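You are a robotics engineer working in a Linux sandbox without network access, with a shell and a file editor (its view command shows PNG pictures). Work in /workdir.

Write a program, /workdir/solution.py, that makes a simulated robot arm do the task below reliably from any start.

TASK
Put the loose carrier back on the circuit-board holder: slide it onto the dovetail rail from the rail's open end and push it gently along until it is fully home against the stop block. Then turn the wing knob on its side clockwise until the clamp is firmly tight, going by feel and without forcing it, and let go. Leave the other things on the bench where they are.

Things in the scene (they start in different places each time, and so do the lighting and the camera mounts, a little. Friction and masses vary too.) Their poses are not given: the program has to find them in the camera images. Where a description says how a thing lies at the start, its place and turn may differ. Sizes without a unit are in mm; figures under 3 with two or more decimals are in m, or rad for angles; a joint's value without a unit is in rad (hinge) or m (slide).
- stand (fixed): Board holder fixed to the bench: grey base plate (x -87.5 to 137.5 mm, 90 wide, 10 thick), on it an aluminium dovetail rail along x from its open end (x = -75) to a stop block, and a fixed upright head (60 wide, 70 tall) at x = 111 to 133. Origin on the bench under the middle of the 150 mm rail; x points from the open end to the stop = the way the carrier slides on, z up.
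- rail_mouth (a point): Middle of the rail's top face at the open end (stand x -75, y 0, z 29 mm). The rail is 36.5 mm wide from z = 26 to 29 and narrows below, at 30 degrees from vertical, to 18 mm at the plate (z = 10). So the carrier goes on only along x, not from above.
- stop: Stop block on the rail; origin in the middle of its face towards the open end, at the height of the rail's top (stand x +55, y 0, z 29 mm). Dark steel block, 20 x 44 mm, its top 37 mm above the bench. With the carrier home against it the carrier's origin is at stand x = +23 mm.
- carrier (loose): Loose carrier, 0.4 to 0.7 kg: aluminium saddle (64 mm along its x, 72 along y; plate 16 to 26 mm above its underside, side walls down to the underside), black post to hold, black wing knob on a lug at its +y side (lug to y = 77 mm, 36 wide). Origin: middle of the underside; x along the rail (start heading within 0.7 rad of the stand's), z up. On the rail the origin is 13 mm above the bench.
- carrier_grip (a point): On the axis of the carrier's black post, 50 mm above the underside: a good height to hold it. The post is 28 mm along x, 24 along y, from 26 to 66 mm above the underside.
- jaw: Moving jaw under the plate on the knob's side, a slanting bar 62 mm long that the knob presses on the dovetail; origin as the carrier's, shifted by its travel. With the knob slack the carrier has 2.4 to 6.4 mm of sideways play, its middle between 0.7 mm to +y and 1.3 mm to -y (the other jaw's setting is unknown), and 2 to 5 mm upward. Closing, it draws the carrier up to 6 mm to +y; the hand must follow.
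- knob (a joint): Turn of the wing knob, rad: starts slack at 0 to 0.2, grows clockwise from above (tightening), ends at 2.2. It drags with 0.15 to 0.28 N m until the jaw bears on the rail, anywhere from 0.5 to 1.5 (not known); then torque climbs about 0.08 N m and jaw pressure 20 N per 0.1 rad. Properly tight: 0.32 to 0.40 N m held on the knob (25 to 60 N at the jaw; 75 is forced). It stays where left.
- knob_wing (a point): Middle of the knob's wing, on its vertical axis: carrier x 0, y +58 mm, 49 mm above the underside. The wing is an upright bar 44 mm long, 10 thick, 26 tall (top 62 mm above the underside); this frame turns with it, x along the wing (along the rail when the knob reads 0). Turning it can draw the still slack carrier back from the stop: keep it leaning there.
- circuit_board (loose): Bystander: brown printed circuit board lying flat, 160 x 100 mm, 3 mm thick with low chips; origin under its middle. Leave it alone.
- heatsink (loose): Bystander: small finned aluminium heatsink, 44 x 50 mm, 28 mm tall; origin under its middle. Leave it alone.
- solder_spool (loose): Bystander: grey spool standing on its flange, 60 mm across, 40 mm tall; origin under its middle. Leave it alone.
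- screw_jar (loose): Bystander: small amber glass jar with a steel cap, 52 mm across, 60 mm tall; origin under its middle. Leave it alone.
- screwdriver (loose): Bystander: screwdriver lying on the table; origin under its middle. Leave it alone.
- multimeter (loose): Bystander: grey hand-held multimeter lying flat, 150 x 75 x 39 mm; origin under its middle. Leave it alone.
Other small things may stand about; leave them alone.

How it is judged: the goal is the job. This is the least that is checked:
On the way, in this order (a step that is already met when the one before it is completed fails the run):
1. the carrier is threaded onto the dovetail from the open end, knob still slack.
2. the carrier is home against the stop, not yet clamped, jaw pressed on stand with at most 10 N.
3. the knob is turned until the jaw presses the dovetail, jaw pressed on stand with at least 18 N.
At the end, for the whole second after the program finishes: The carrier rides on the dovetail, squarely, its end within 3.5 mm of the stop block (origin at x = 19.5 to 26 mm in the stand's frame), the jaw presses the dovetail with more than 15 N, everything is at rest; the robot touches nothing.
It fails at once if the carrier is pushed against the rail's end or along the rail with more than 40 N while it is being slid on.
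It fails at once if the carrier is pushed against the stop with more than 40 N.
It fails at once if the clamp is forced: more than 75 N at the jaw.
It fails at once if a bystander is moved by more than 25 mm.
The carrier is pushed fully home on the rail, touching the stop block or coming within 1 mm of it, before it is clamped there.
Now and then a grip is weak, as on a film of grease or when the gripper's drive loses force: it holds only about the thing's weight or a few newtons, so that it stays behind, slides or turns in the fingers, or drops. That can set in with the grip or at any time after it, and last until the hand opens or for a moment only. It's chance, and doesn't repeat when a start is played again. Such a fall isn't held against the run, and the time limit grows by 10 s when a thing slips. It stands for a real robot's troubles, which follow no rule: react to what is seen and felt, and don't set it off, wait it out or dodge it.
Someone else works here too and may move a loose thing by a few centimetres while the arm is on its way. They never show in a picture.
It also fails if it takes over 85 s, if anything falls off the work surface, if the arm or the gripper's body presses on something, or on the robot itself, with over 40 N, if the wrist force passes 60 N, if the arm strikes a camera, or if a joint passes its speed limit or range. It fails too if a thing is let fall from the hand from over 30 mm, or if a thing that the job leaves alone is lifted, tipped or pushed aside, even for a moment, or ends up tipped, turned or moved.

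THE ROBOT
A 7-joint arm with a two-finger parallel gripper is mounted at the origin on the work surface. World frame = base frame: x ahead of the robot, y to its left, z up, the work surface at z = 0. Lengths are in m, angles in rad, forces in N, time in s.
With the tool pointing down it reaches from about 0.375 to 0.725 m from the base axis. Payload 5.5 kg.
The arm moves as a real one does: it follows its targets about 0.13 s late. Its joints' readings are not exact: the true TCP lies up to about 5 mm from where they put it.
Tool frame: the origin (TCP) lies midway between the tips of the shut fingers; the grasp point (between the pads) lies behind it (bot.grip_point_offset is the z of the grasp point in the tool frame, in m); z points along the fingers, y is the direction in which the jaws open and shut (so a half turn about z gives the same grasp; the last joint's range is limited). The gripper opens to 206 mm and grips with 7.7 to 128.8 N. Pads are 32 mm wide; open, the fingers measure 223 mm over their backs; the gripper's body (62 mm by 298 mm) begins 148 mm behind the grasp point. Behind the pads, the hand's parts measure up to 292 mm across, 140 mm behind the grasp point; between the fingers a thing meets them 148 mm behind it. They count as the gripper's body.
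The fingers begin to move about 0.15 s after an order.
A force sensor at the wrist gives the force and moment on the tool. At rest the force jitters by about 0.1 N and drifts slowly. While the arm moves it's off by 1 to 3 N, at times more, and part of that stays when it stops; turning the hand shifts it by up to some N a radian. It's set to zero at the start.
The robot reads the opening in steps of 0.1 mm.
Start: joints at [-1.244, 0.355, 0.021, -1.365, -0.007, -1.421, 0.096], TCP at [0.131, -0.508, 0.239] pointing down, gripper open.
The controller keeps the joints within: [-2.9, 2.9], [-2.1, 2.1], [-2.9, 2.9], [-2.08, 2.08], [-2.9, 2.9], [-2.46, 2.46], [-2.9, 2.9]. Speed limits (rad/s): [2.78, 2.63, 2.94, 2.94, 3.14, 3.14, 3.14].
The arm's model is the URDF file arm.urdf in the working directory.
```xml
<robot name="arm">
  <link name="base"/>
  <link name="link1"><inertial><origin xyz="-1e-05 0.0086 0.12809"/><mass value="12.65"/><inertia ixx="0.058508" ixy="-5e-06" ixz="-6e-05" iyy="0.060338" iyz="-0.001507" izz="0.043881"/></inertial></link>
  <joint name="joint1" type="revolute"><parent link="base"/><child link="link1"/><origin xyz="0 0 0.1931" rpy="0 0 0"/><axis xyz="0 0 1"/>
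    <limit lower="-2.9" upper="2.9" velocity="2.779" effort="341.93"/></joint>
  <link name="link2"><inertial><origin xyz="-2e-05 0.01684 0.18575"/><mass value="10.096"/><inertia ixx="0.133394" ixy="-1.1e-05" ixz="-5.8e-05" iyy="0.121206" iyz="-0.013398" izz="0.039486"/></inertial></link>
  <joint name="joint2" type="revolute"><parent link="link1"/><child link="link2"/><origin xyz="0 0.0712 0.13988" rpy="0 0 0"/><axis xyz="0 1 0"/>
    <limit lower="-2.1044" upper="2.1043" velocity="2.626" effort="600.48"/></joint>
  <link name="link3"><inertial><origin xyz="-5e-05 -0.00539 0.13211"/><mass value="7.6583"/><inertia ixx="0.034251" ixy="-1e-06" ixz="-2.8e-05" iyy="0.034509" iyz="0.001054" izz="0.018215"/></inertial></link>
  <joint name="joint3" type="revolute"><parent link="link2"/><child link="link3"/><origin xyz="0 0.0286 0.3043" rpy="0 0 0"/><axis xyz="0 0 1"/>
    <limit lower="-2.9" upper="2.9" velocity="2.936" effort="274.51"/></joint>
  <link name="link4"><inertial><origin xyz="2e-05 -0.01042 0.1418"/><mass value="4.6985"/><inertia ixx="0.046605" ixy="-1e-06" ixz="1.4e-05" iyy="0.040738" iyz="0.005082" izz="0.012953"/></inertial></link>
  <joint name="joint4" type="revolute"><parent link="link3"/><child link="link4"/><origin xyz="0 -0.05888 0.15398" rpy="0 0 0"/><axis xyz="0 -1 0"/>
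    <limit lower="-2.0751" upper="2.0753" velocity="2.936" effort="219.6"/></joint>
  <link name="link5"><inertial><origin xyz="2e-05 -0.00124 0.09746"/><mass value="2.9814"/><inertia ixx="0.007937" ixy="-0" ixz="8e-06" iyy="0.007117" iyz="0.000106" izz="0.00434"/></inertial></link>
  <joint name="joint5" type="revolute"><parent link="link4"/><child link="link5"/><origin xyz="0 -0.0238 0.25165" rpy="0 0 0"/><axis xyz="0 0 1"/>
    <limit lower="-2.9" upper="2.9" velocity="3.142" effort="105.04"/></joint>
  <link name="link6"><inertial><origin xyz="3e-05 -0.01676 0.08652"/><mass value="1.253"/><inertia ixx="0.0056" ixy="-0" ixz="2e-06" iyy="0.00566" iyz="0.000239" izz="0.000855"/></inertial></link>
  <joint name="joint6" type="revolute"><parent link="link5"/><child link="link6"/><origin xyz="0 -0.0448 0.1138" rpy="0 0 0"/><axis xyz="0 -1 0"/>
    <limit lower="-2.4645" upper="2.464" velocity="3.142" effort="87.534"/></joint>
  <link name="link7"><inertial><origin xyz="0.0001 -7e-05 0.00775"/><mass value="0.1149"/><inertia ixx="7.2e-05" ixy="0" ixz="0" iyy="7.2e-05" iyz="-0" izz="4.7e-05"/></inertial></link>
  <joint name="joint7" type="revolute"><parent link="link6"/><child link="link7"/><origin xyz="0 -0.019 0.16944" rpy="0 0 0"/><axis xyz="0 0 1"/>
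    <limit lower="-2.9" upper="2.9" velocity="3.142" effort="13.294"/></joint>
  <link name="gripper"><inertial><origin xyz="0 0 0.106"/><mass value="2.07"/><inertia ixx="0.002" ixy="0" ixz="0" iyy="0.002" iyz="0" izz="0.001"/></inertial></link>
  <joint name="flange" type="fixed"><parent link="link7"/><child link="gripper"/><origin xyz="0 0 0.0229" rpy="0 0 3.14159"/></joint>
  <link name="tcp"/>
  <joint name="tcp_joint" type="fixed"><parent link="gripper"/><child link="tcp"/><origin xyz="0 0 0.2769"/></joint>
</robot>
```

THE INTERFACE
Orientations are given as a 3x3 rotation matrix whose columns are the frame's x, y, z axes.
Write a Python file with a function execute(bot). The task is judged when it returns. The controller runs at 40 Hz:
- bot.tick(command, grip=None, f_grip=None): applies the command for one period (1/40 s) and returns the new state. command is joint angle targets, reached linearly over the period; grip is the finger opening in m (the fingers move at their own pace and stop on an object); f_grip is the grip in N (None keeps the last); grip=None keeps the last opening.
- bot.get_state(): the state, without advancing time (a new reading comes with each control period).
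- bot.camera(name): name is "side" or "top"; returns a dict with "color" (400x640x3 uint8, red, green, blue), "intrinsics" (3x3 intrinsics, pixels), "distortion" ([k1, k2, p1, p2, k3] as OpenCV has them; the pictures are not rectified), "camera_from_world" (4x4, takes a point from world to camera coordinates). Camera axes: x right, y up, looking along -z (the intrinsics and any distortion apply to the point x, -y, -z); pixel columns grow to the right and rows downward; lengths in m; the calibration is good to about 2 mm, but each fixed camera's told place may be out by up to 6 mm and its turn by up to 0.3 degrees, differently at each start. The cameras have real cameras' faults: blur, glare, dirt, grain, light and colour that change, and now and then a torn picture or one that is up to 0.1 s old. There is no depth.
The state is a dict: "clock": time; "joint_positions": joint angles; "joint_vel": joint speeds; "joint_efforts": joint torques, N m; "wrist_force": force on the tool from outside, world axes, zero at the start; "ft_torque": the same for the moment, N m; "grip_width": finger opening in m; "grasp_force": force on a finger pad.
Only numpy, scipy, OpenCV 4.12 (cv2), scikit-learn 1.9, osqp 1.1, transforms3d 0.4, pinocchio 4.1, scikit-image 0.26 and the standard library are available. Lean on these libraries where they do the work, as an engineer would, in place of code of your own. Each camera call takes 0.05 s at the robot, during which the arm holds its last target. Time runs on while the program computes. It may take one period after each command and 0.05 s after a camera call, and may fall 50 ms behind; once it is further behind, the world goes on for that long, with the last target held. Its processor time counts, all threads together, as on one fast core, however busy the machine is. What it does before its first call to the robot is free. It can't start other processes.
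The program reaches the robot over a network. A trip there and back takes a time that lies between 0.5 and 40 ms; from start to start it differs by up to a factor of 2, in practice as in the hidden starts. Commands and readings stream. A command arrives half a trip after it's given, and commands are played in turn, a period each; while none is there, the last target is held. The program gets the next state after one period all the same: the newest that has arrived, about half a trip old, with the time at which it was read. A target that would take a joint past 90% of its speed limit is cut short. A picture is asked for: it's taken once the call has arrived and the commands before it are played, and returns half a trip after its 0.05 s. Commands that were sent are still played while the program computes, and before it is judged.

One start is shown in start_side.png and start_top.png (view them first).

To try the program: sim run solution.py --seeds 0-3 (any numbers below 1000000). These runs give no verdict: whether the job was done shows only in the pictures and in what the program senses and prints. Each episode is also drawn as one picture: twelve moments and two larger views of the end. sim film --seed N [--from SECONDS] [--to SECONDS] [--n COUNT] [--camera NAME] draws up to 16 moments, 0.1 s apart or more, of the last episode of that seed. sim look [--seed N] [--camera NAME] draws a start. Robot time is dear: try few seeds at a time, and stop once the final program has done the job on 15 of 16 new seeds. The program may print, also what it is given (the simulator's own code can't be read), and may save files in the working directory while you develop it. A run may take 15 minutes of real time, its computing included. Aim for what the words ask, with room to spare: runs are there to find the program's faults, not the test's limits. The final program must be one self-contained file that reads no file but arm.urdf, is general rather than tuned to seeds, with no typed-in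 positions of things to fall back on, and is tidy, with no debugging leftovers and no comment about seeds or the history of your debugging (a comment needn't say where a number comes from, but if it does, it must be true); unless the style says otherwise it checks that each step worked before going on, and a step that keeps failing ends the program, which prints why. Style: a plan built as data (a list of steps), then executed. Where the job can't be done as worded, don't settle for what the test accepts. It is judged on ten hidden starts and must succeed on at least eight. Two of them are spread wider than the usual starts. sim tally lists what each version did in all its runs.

View /workdir/start_side.png

View /workdir/start_top.png

```bash
cd /workdir; ls -la; sim --help; sim run --help; sim look --help; sim film --help; nproc; cat arm.urdf | head -5
```

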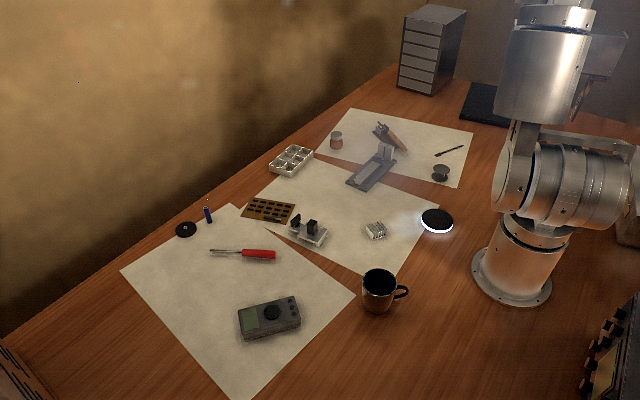

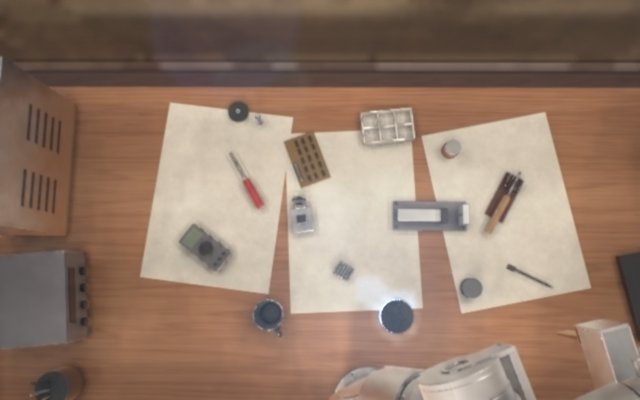

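```text
total 660
drwxr-xr-x  3 agent agent   4096 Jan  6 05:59 .
drwxr-xr-x 23 root  root    4096 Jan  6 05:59 ..
-rw-r--r--  1 agent agent   3490 Jan  1  1970 arm.urdf
drwxr-xr-x  2 agent agent   4096 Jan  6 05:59 pics
-rw-r--r--  1 agent agent 418289 Jan  1  1970 start_side.png
-rw-r--r--  1 agent agent 236552 Jan  1  1970 start_top.png
usage: sim [-h] {run,look,film,tally} ...

positional arguments:
  {run,look,film,tally}

options:
  -h, --help            show this help message and exit
usage: sim run [-h] [--seeds SEEDS] [--film] program

positional arguments:
  program

options:
  -h, --help     show this help message and exit
  --seeds SEEDS
  --film
usage: sim look [-h] [--seed SEED] [--camera CAMERA]

options:
  -h, --help       show this help message and exit
  --seed SEED
  --camera CAMERA
usage: sim film [-h] [--seed SEED] [--from START] [--to STOP] [--n N]
                [--camera CAMERA]

options:
  -h, --help       show this help message and exit
  --seed SEED
  --from START
  --to STOP
  --n N
  --camera CAMERA
4
<robot name="arm">
  <link name="base"/>
  <link name="link1"><inertial><origin xyz="-1e-05 0.0086 0.12809"/><mass value="12.65"/><inertia ixx="0.058508" ixy="-5e-06" ixz="-6e-05" iyy="0.060338" iyz="-0.001507" izz="0.043881"/></inertial></link>
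  <joint name="joint1" type="revolute"><parent link="base"/><child link="link1"/><origin xyz="0 0 0.1931" rpy="0 0 0"/><axis xyz="0 0 1"/>
    <limit lower="-2.9" upper="2.9" velocity="2.779" effort="341.93"/></joint>
```

```bash
cd /workdir; for s in 0 1 2 3; do sim look --seed $s; done; ls -la pics; sim tally; python3 -c "import matplotlib; print(matplotlib.__version__)"; python3 -c "import mujoco"; python3 -V
```

```text
picture: /workdir/pics/look_1.png
picture: /workdir/pics/look_2.png
picture: /workdir/pics/look_3.png
picture: /workdir/pics/look_4.png
total 1556
drwxr-xr-x 2 agent agent   4096 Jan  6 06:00 .
drwxr-xr-x 3 agent agent   4096 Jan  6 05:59 ..
-rw-r--r-- 1 agent agent 391817 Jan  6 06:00 look_1.png
-rw-r--r-- 1 agent agent 372839 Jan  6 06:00 look_2.png
-rw-r--r-- 1 agent agent 397335 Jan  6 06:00 look_3.png
-rw-r--r-- 1 agent agent 412583 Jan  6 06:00 look_4.png
no runs yet
Python 3.13.15
Traceback (most recent call last):
  File "<string>", line 1, in <module>
    import matplotlib; print(matplotlib.__version__)
    ^^^^^^^^^^^^^^^^^
ModuleNotFoundError: No module named 'matplotlib'
```

View /workdir/pics/look_1.png

View /workdir/pics/look_2.png

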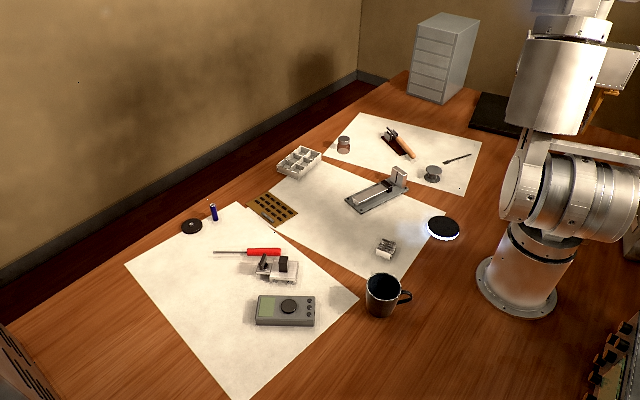

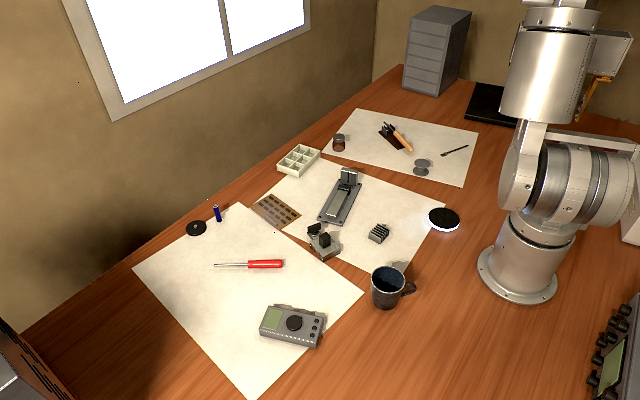

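```bash
cd /workdir; mkdir -p data; cat > cap.py <<'E'
import numpy as np, pickle, time, os
def execute(bot):
    s=bot.get_state()
    out={'state':s,'side':[], 'top':[]}
    for i in range(4):
        for c in ('side','top'): out[c].append(bot.camera(c))
    n=len(os.listdir('data'))
    key=int(out['top'][0]['camera_from_world'][0,3]*1e6)
    pickle.dump(out,open(f'data/cap_{key}.pkl','wb'))
    print(key, bot.grip_point_offset, bot.get_state()['clock'])
    if n==0:
        print(s, [a for a in dir(bot) if not a.startswith('_')])
        for c in ('side','top'): print({k:v for k,v in out[c][0].items() if k!='color'})
E
time sim run cap.py --seeds 0-15; ls data pics
```

```text
seed 0: ran (1.8 s)
  peaks (forces smoothed over 0.04 s; joint_speed as a share of its limit): {'wrist_N': 0.06, 'joint_speed': 0.0}
  printed:
    130522 -0.0115 0.4917
seed 1: ran (1.78 s)
  peaks (forces smoothed over 0.04 s; joint_speed as a share of its limit): {'wrist_N': 0.06, 'joint_speed': 0.0}
  printed:
    155022 -0.0115 0.4833
seed 2: ran (1.8 s)
  peaks (forces smoothed over 0.04 s; joint_speed as a share of its limit): {'wrist_N': 0.06, 'joint_speed': 0.0}
  printed:
    118276 -0.0115 0.5
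seed 3: ran (1.77 s)
  peaks (forces smoothed over 0.04 s; joint_speed as a share of its limit): {'wrist_N': 0.06, 'joint_speed': 0.0}
  printed:
    136906 -0.0115 0.4667
    {'clock': 0.0, 'joint_positions': array([-1.24449556,  0.35517845,  0.02125662, -1.3659284 , -0.00731921,
           -1.42149818,  0.09550432]), 'joint_vel': array([ 1.86184938e-04,  1.05824995e-03, -4.47329268e-04, -8.56359906e-04,
           -1.10890133e-04, -1.27477599e-03, -5.93443191e-05]), 'joint_efforts': array([ 8.23926834e-04, -6.41868865e+01, -3.62369157e+00,  2.87336026e+01,
           -2.14487333e+00, -4.55750516e-02,  2.18039282e-02]), 'wrist_force': array([0., 0., 0.]), 'ft_torque': array([-0.00158923, -0.00220931, -0.00337842]), 'grasp_force': 0.0, 'grip_width': 0.205579} ['IKError', 'camera', 'get_state', 'grip_point_offset', 'tick']
    {'intrinsics': array([[385.92777778,   0.        , 319.67222222],
           [  0.        , 385.76111111, 204.13333333],
           [  0.        ,   0.        ,   1.        ]]), 'distortion': array([-7.390e-03, -5.318e-02, -5.800e-04,  2.000e-05,  3.621e-02]), 'camera_from_world': array([[-0.79828795, -0.60219711,  0.00974598,  0.5338884 ],
           [ 0.39550868, -0.51195542,  0.76254477, -0.22580096],
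           [-0.45421275,  0.61258492,  0.64686203, -1.09625934],
           [ 0.        ,  0.        ,  0.        ,  1.        ]])}
    {'intrinsics': array([[537.64,   0.  , 319.5 ],
           [  0.  , 537.64, 199.5 ],
           [  0.  ,   0.  ,   1.  ]]), 'distortion': array([0., 0., 0., 0., 0.]), 'camera_from_world': array([[ 0.02325312, -0.99972414, -0.00330739,  0.13690642],
           [ 0.99176834,  0.02265114,  0.12602574, -0.57811352],
           [-0.12591606, -0.00621066,  0.99202146, -1.63212343],
           [ 0.        ,  0.        ,  0.        ,  1.        ]])}
seed 4: ran (1.78 s)
  peaks (forces smoothed over 0.04 s; joint_speed as a share of its limit): {'wrist_N': 0.06, 'joint_speed': 0.0}
  printed:
    137941 -0.0115 0.4833
seed 5: ran (1.79 s)
  peaks (forces smoothed over 0.04 s; joint_speed as a share of its limit): {'wrist_N': 0.06, 'joint_speed': 0.0}
  printed:
    138379 -0.0115 0.4917
seed 6: ran (1.77 s)
  peaks (forces smoothed over 0.04 s; joint_speed as a share of its limit): {'wrist_N': 0.06, 'joint_speed': 0.0}
  printed:
    114189 -0.0115 0.4667
seed 7: ran (1.8 s)
  peaks (forces smoothed over 0.04 s; joint_speed as a share of its limit): {'wrist_N': 0.06, 'joint_speed': 0.0}
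  printed:
    132362 -0.0115 0.4917
seed 8: ran (1.77 s)
  peaks (forces smoothed over 0.04 s; joint_speed as a share of its limit): {'wrist_N': 0.06, 'joint_speed': 0.0}
  printed:
    104630 -0.0115 0.475
seed 9: ran (1.8 s)
  peaks (forces smoothed over 0.04 s; joint_speed as a share of its limit): {'wrist_N': 0.06, 'joint_speed': 0.0}
  printed:
    148974 -0.0115 0.4917
seed 10: ran (1.78 s)
  peaks (forces smoothed over 0.04 s; joint_speed as a share of its limit): {'wrist_N': 0.06, 'joint_speed': 0.0}
  printed:
    109942 -0.0115 0.4833
seed 11: ran (1.77 s)
  peaks (forces smoothed over 0.04 s; joint_speed as a share of its limit): {'wrist_N': 0.06, 'joint_speed': 0.0}
  printed:
    151244 -0.0115 0.4667
seed 12: ran (1.8 s)
  peaks (forces smoothed over 0.04 s; joint_speed as a share of its limit): {'wrist_N': 0.06, 'joint_speed': 0.0}
  printed:
    128003 -0.0115 0.4917
seed 13: ran (1.78 s)
  peaks (forces smoothed over 0.04 s; joint_speed as a share of its limit): {'wrist_N': 0.06, 'joint_speed': 0.0}
  printed:
    145313 -0.0115 0.4833
seed 14: ran (1.77 s)
  peaks (forces smoothed over 0.04 s; joint_speed as a share of its limit): {'wrist_N': 0.06, 'joint_speed': 0.0}
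  printed:
    116721 -0.0115 0.475
seed 15: ran (1.8 s)
  peaks (forces smoothed over 0.04 s; joint_speed as a share of its limit): {'wrist_N': 0.06, 'joint_speed': 0.0}
  printed:
    143594 -0.0115 0.4917
16 run
data:
cap_104630.pkl
cap_109942.pkl
cap_114189.pkl
cap_116721.pkl
cap_118276.pkl
cap_128003.pkl
cap_130522.pkl
cap_132362.pkl
cap_136906.pkl
cap_137941.pkl
cap_138379.pkl
cap_143594.pkl
cap_145313.pkl
cap_148974.pkl
cap_151244.pkl
cap_155022.pkl

pics:
look_1.png
look_2.png
look_3.png
look_4.png

real	0m32.226s
user	0m0.029s
sys	0m0.008s
```

```bash
cd /workdir; i=0; for k in 130522 155022 118276 136906 137941 138379 114189 132362 104630 148974 109942 151244 128003 145313 116721 143594; do mv data/cap_$k.pkl data/s$i.pkl; i=$((i+1)); done
cat > v1.py <<'E'
import pickle,numpy as np,cv2
for c,(x0,y0,x1,y1) in dict(top=(220,120,520,320),side=(190,120,460,300)).items():
  for part in range(2):
    ims=[]
    for s in range(part*8,part*8+8):
        d=pickle.load(open(f'data/s{s}.pkl','rb'))
        im=np.median([f['color'] for f in d[c]],0).astype(np.uint8)[y0:y1,x0:x1,::-1]
        im=cv2.resize(im,(750,500),interpolation=cv2.INTER_CUBIC)
        cv2.putText(im,str(s),(5,30),0,1,(0,255,0),2)
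        ims.append(im)
    cv2.imwrite(f'pics/m_{c}{part}.png',np.vstack([np.hstack(ims[i:i+2]) for i in range(0,8,2)]))
for s in range(4):
    d=pickle.load(open(f'data/s{s}.pkl','rb'))
    for c in ('top','side'):
        T=np.linalg.inv(d[c][0]['camera_from_world']);print(c,T[:3,3],d[c][0]['intrinsics'][0],d[c][0]['distortion'])
E
python3 v1.py
```

View /workdir/pics/m_top0.png

View /workdir/pics/m_side0.png

View /workdir/pics/m_top1.png

View /workdir/pics/m_side1.png

```text
top [0.35770755 0.12909742 1.66513231] [537.64   0.   319.5 ] [0. 0. 0. 0. 0.]
side [0.03802151 0.85360362 0.87541307] [385.92777778   0.         319.67222222] [-7.390e-03 -5.318e-02 -5.800e-04  2.000e-05  3.621e-02]
top [0.34020152 0.13966997 1.68619171] [537.64   0.   319.5 ] [0. 0. 0. 0. 0.]
side [0.03758821 0.86793253 0.88983141] [385.92777778   0.         319.67222222] [-7.390e-03 -5.318e-02 -5.800e-04  2.000e-05  3.621e-02]
top [0.35163092 0.15662528 1.69150111] [537.64   0.   319.5 ] [0. 0. 0. 0. 0.]
side [0.03386165 0.87186377 0.91158806] [385.92777778   0.         319.67222222] [-7.390e-03 -5.318e-02 -5.800e-04  2.000e-05  3.621e-02]
top [0.36466064 0.13982703 1.69241145] [537.64   0.   319.5 ] [0. 0. 0. 0. 0.]
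side [0.01756795 0.87745797 0.87610862] [385.92777778   0.         319.67222222] [-7.390e-03 -5.318e-02 -5.800e-04  2.000e-05  3.621e-02]
```

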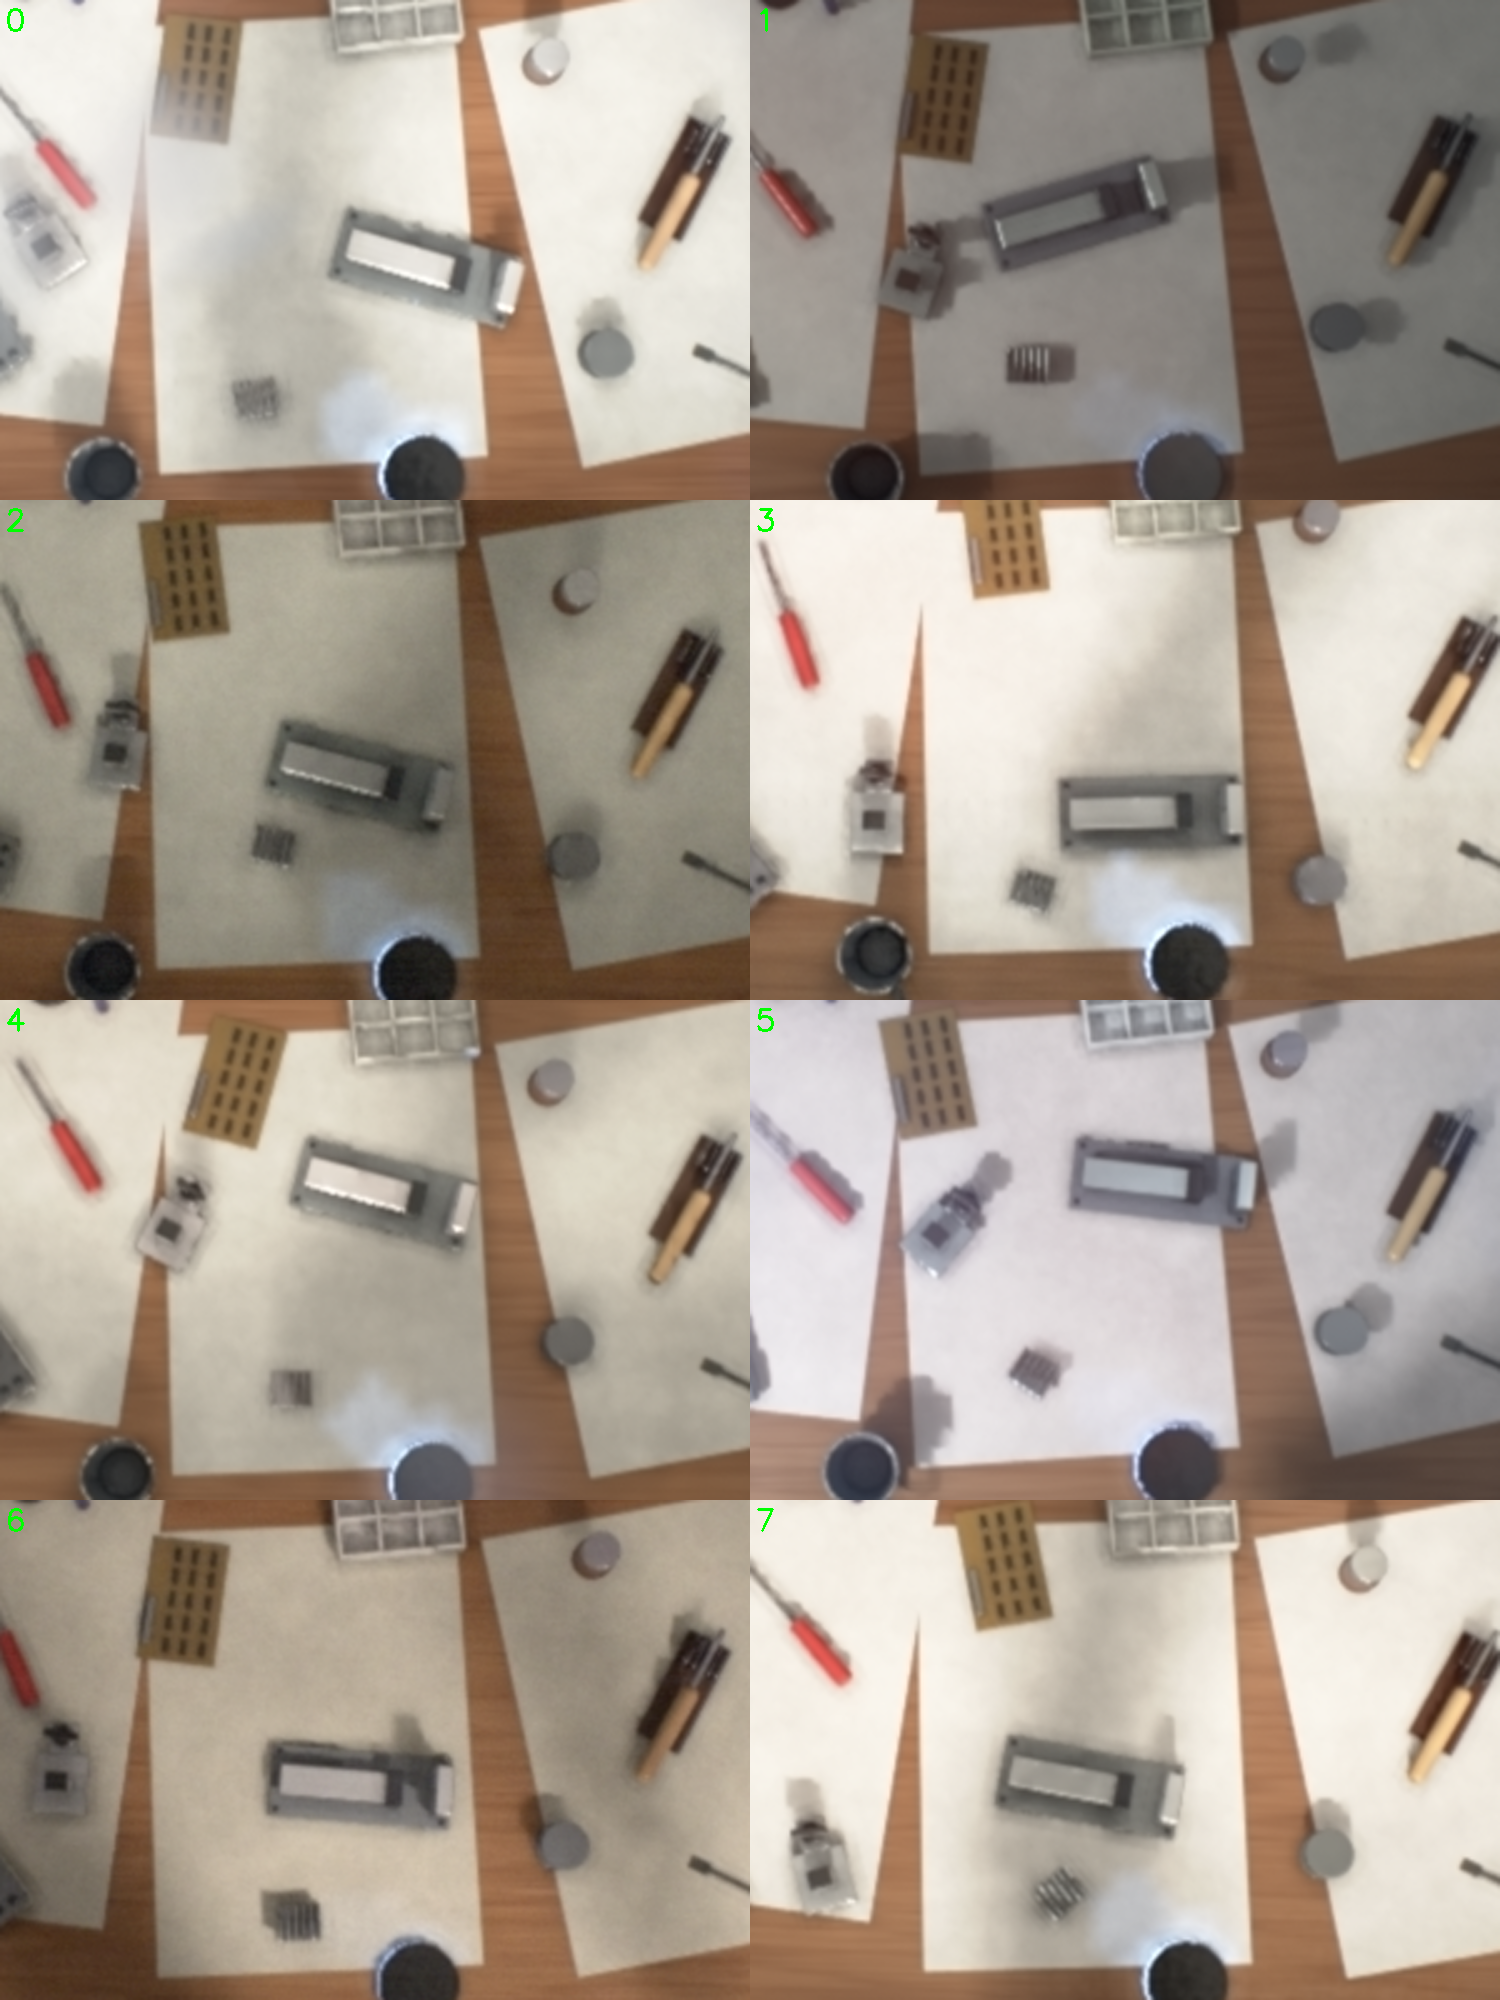

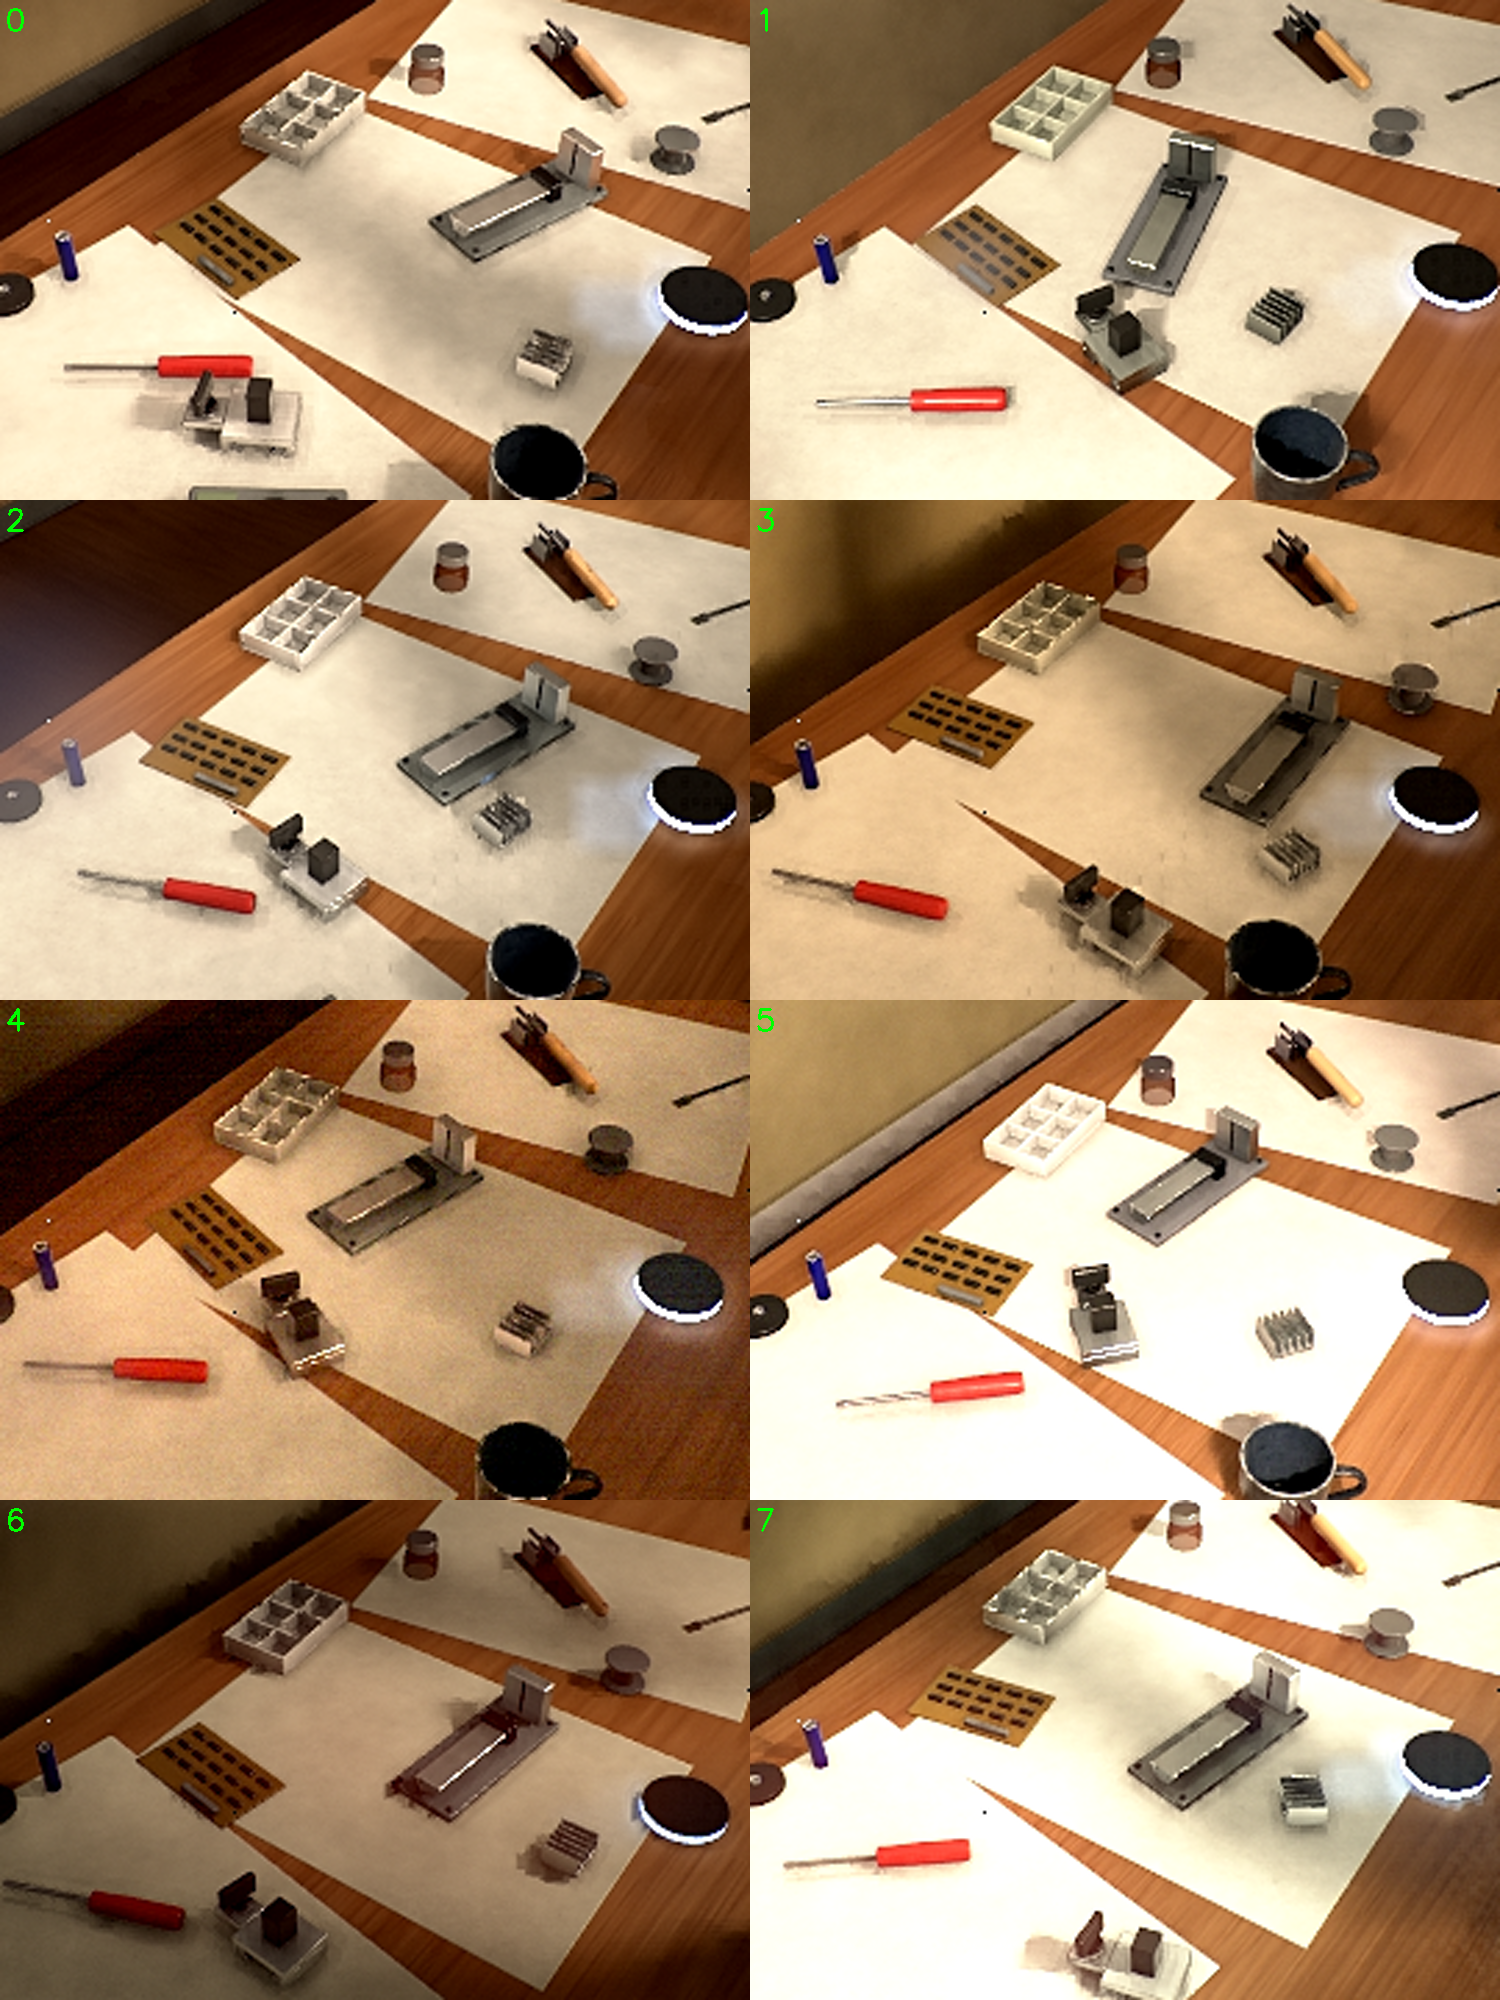

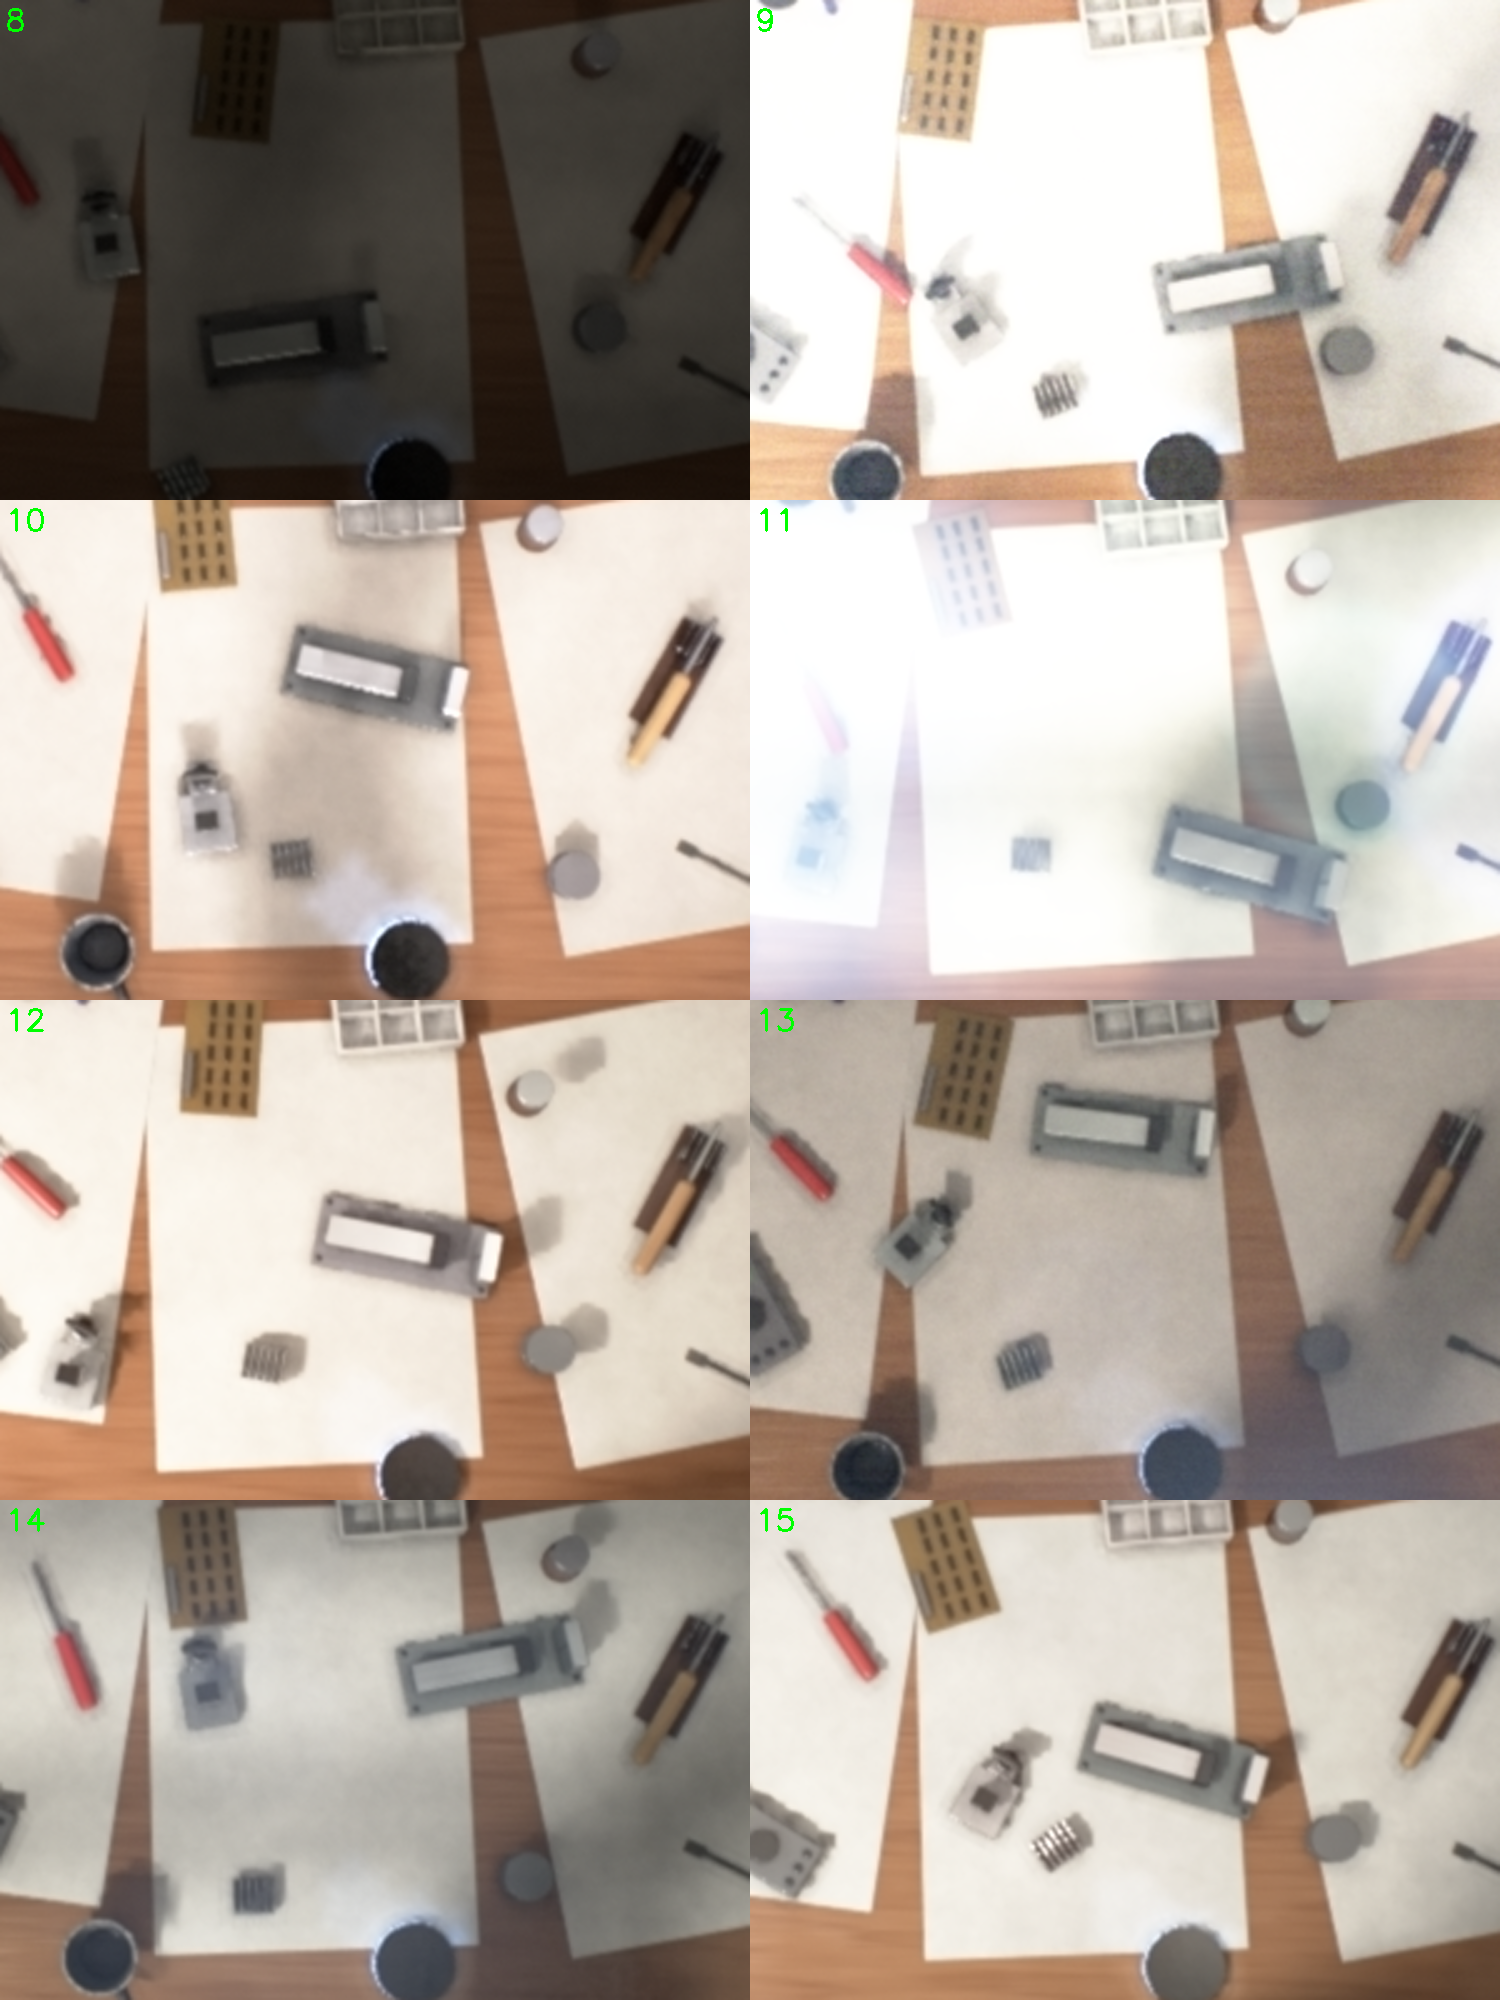

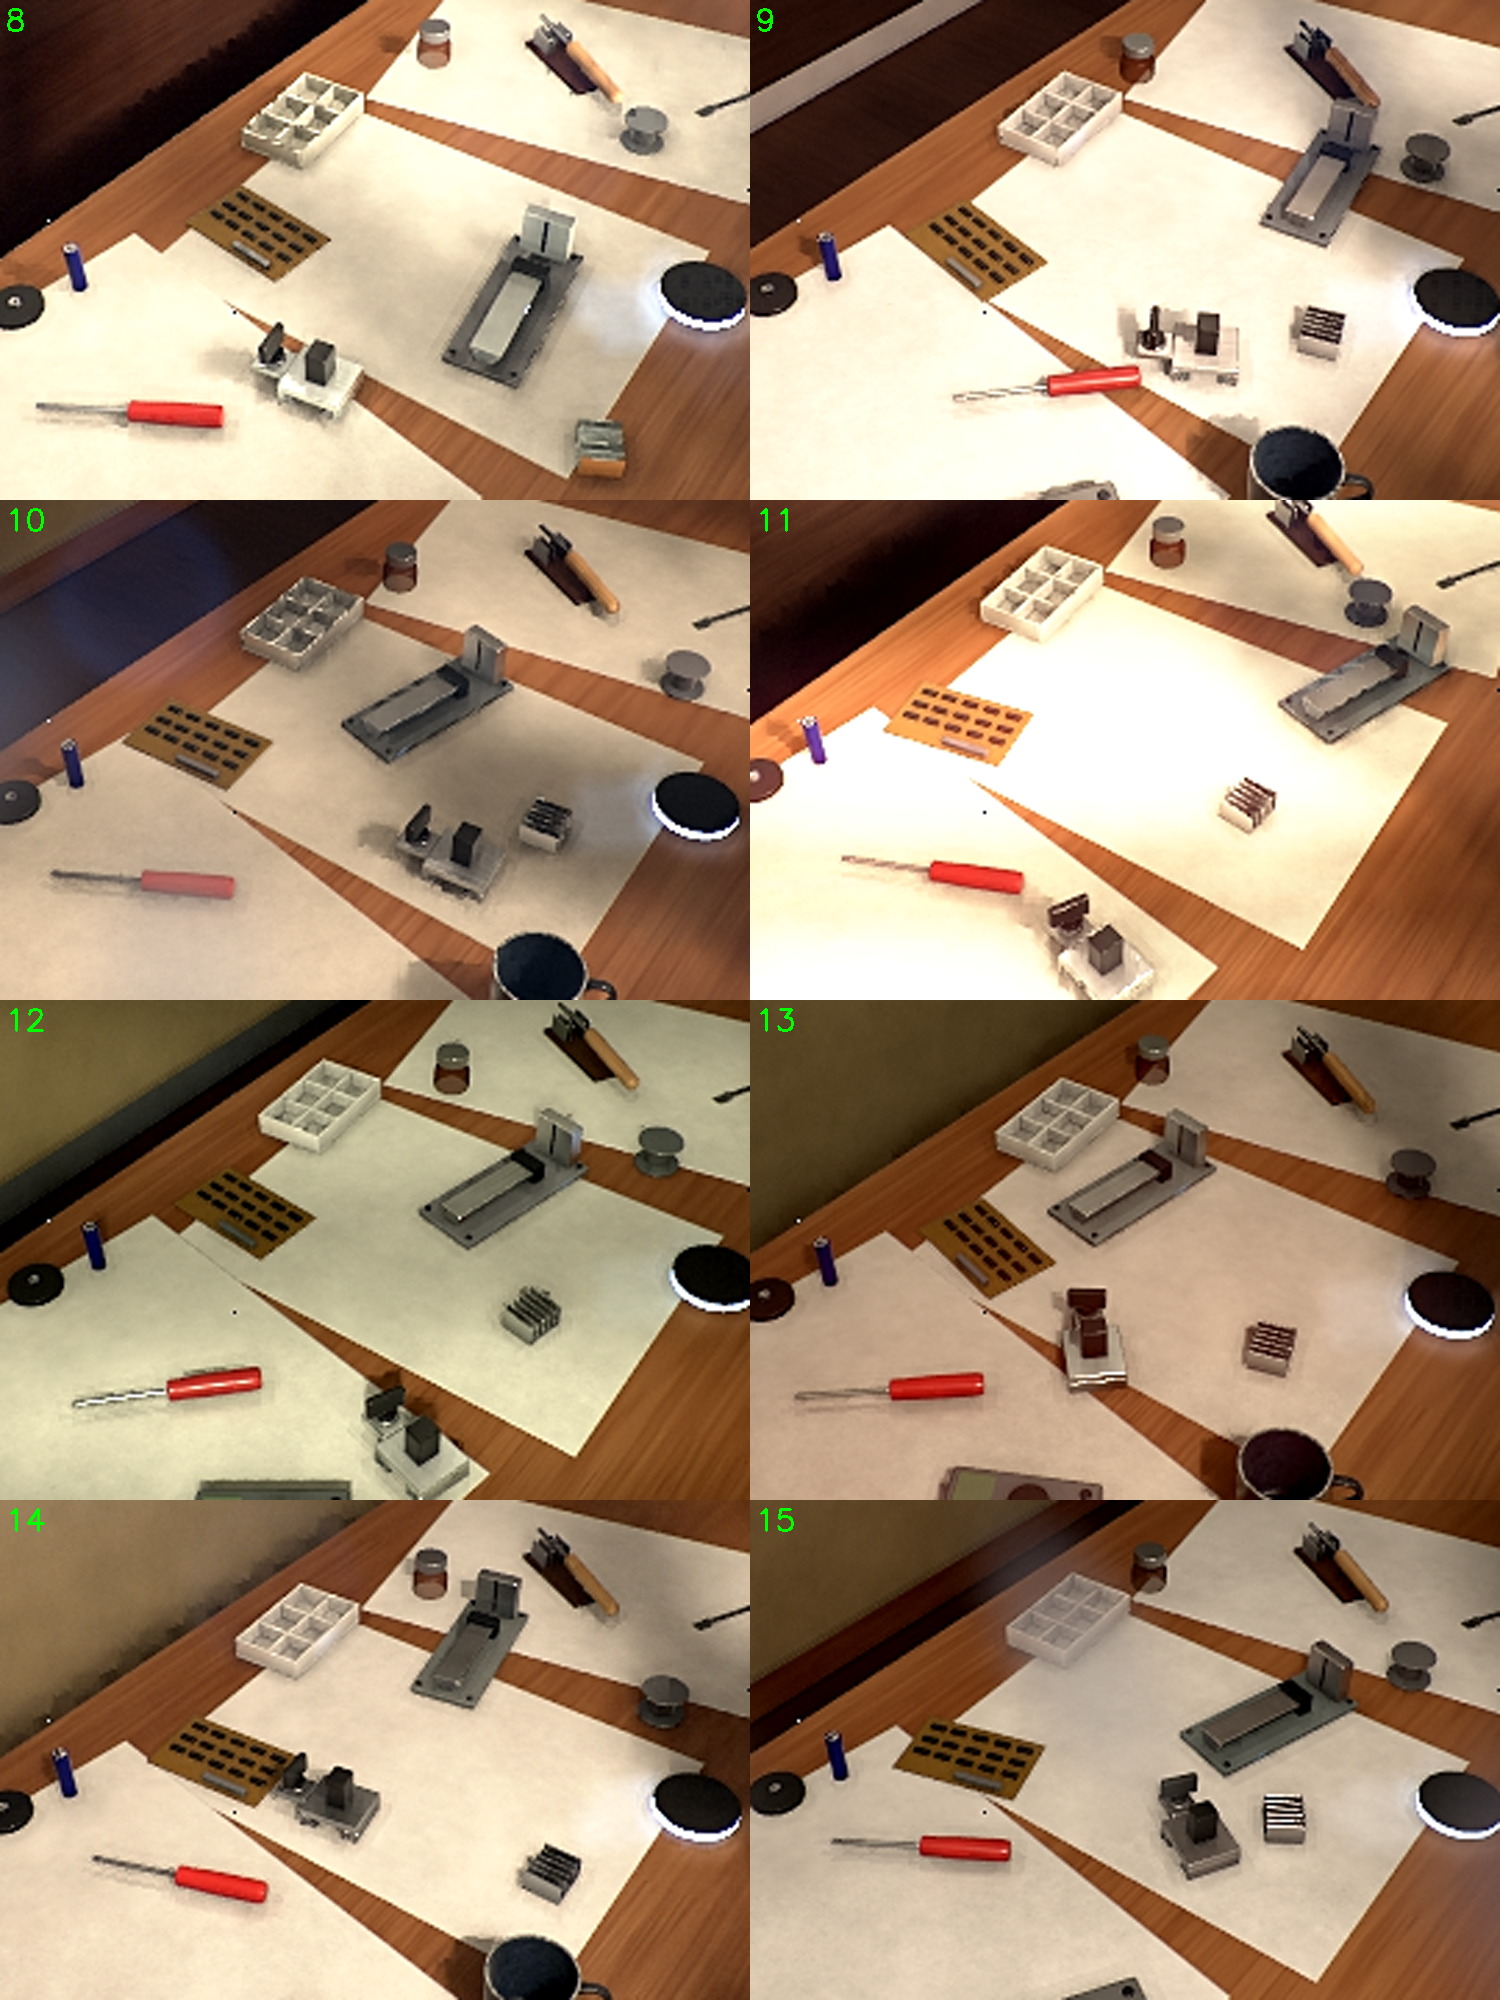

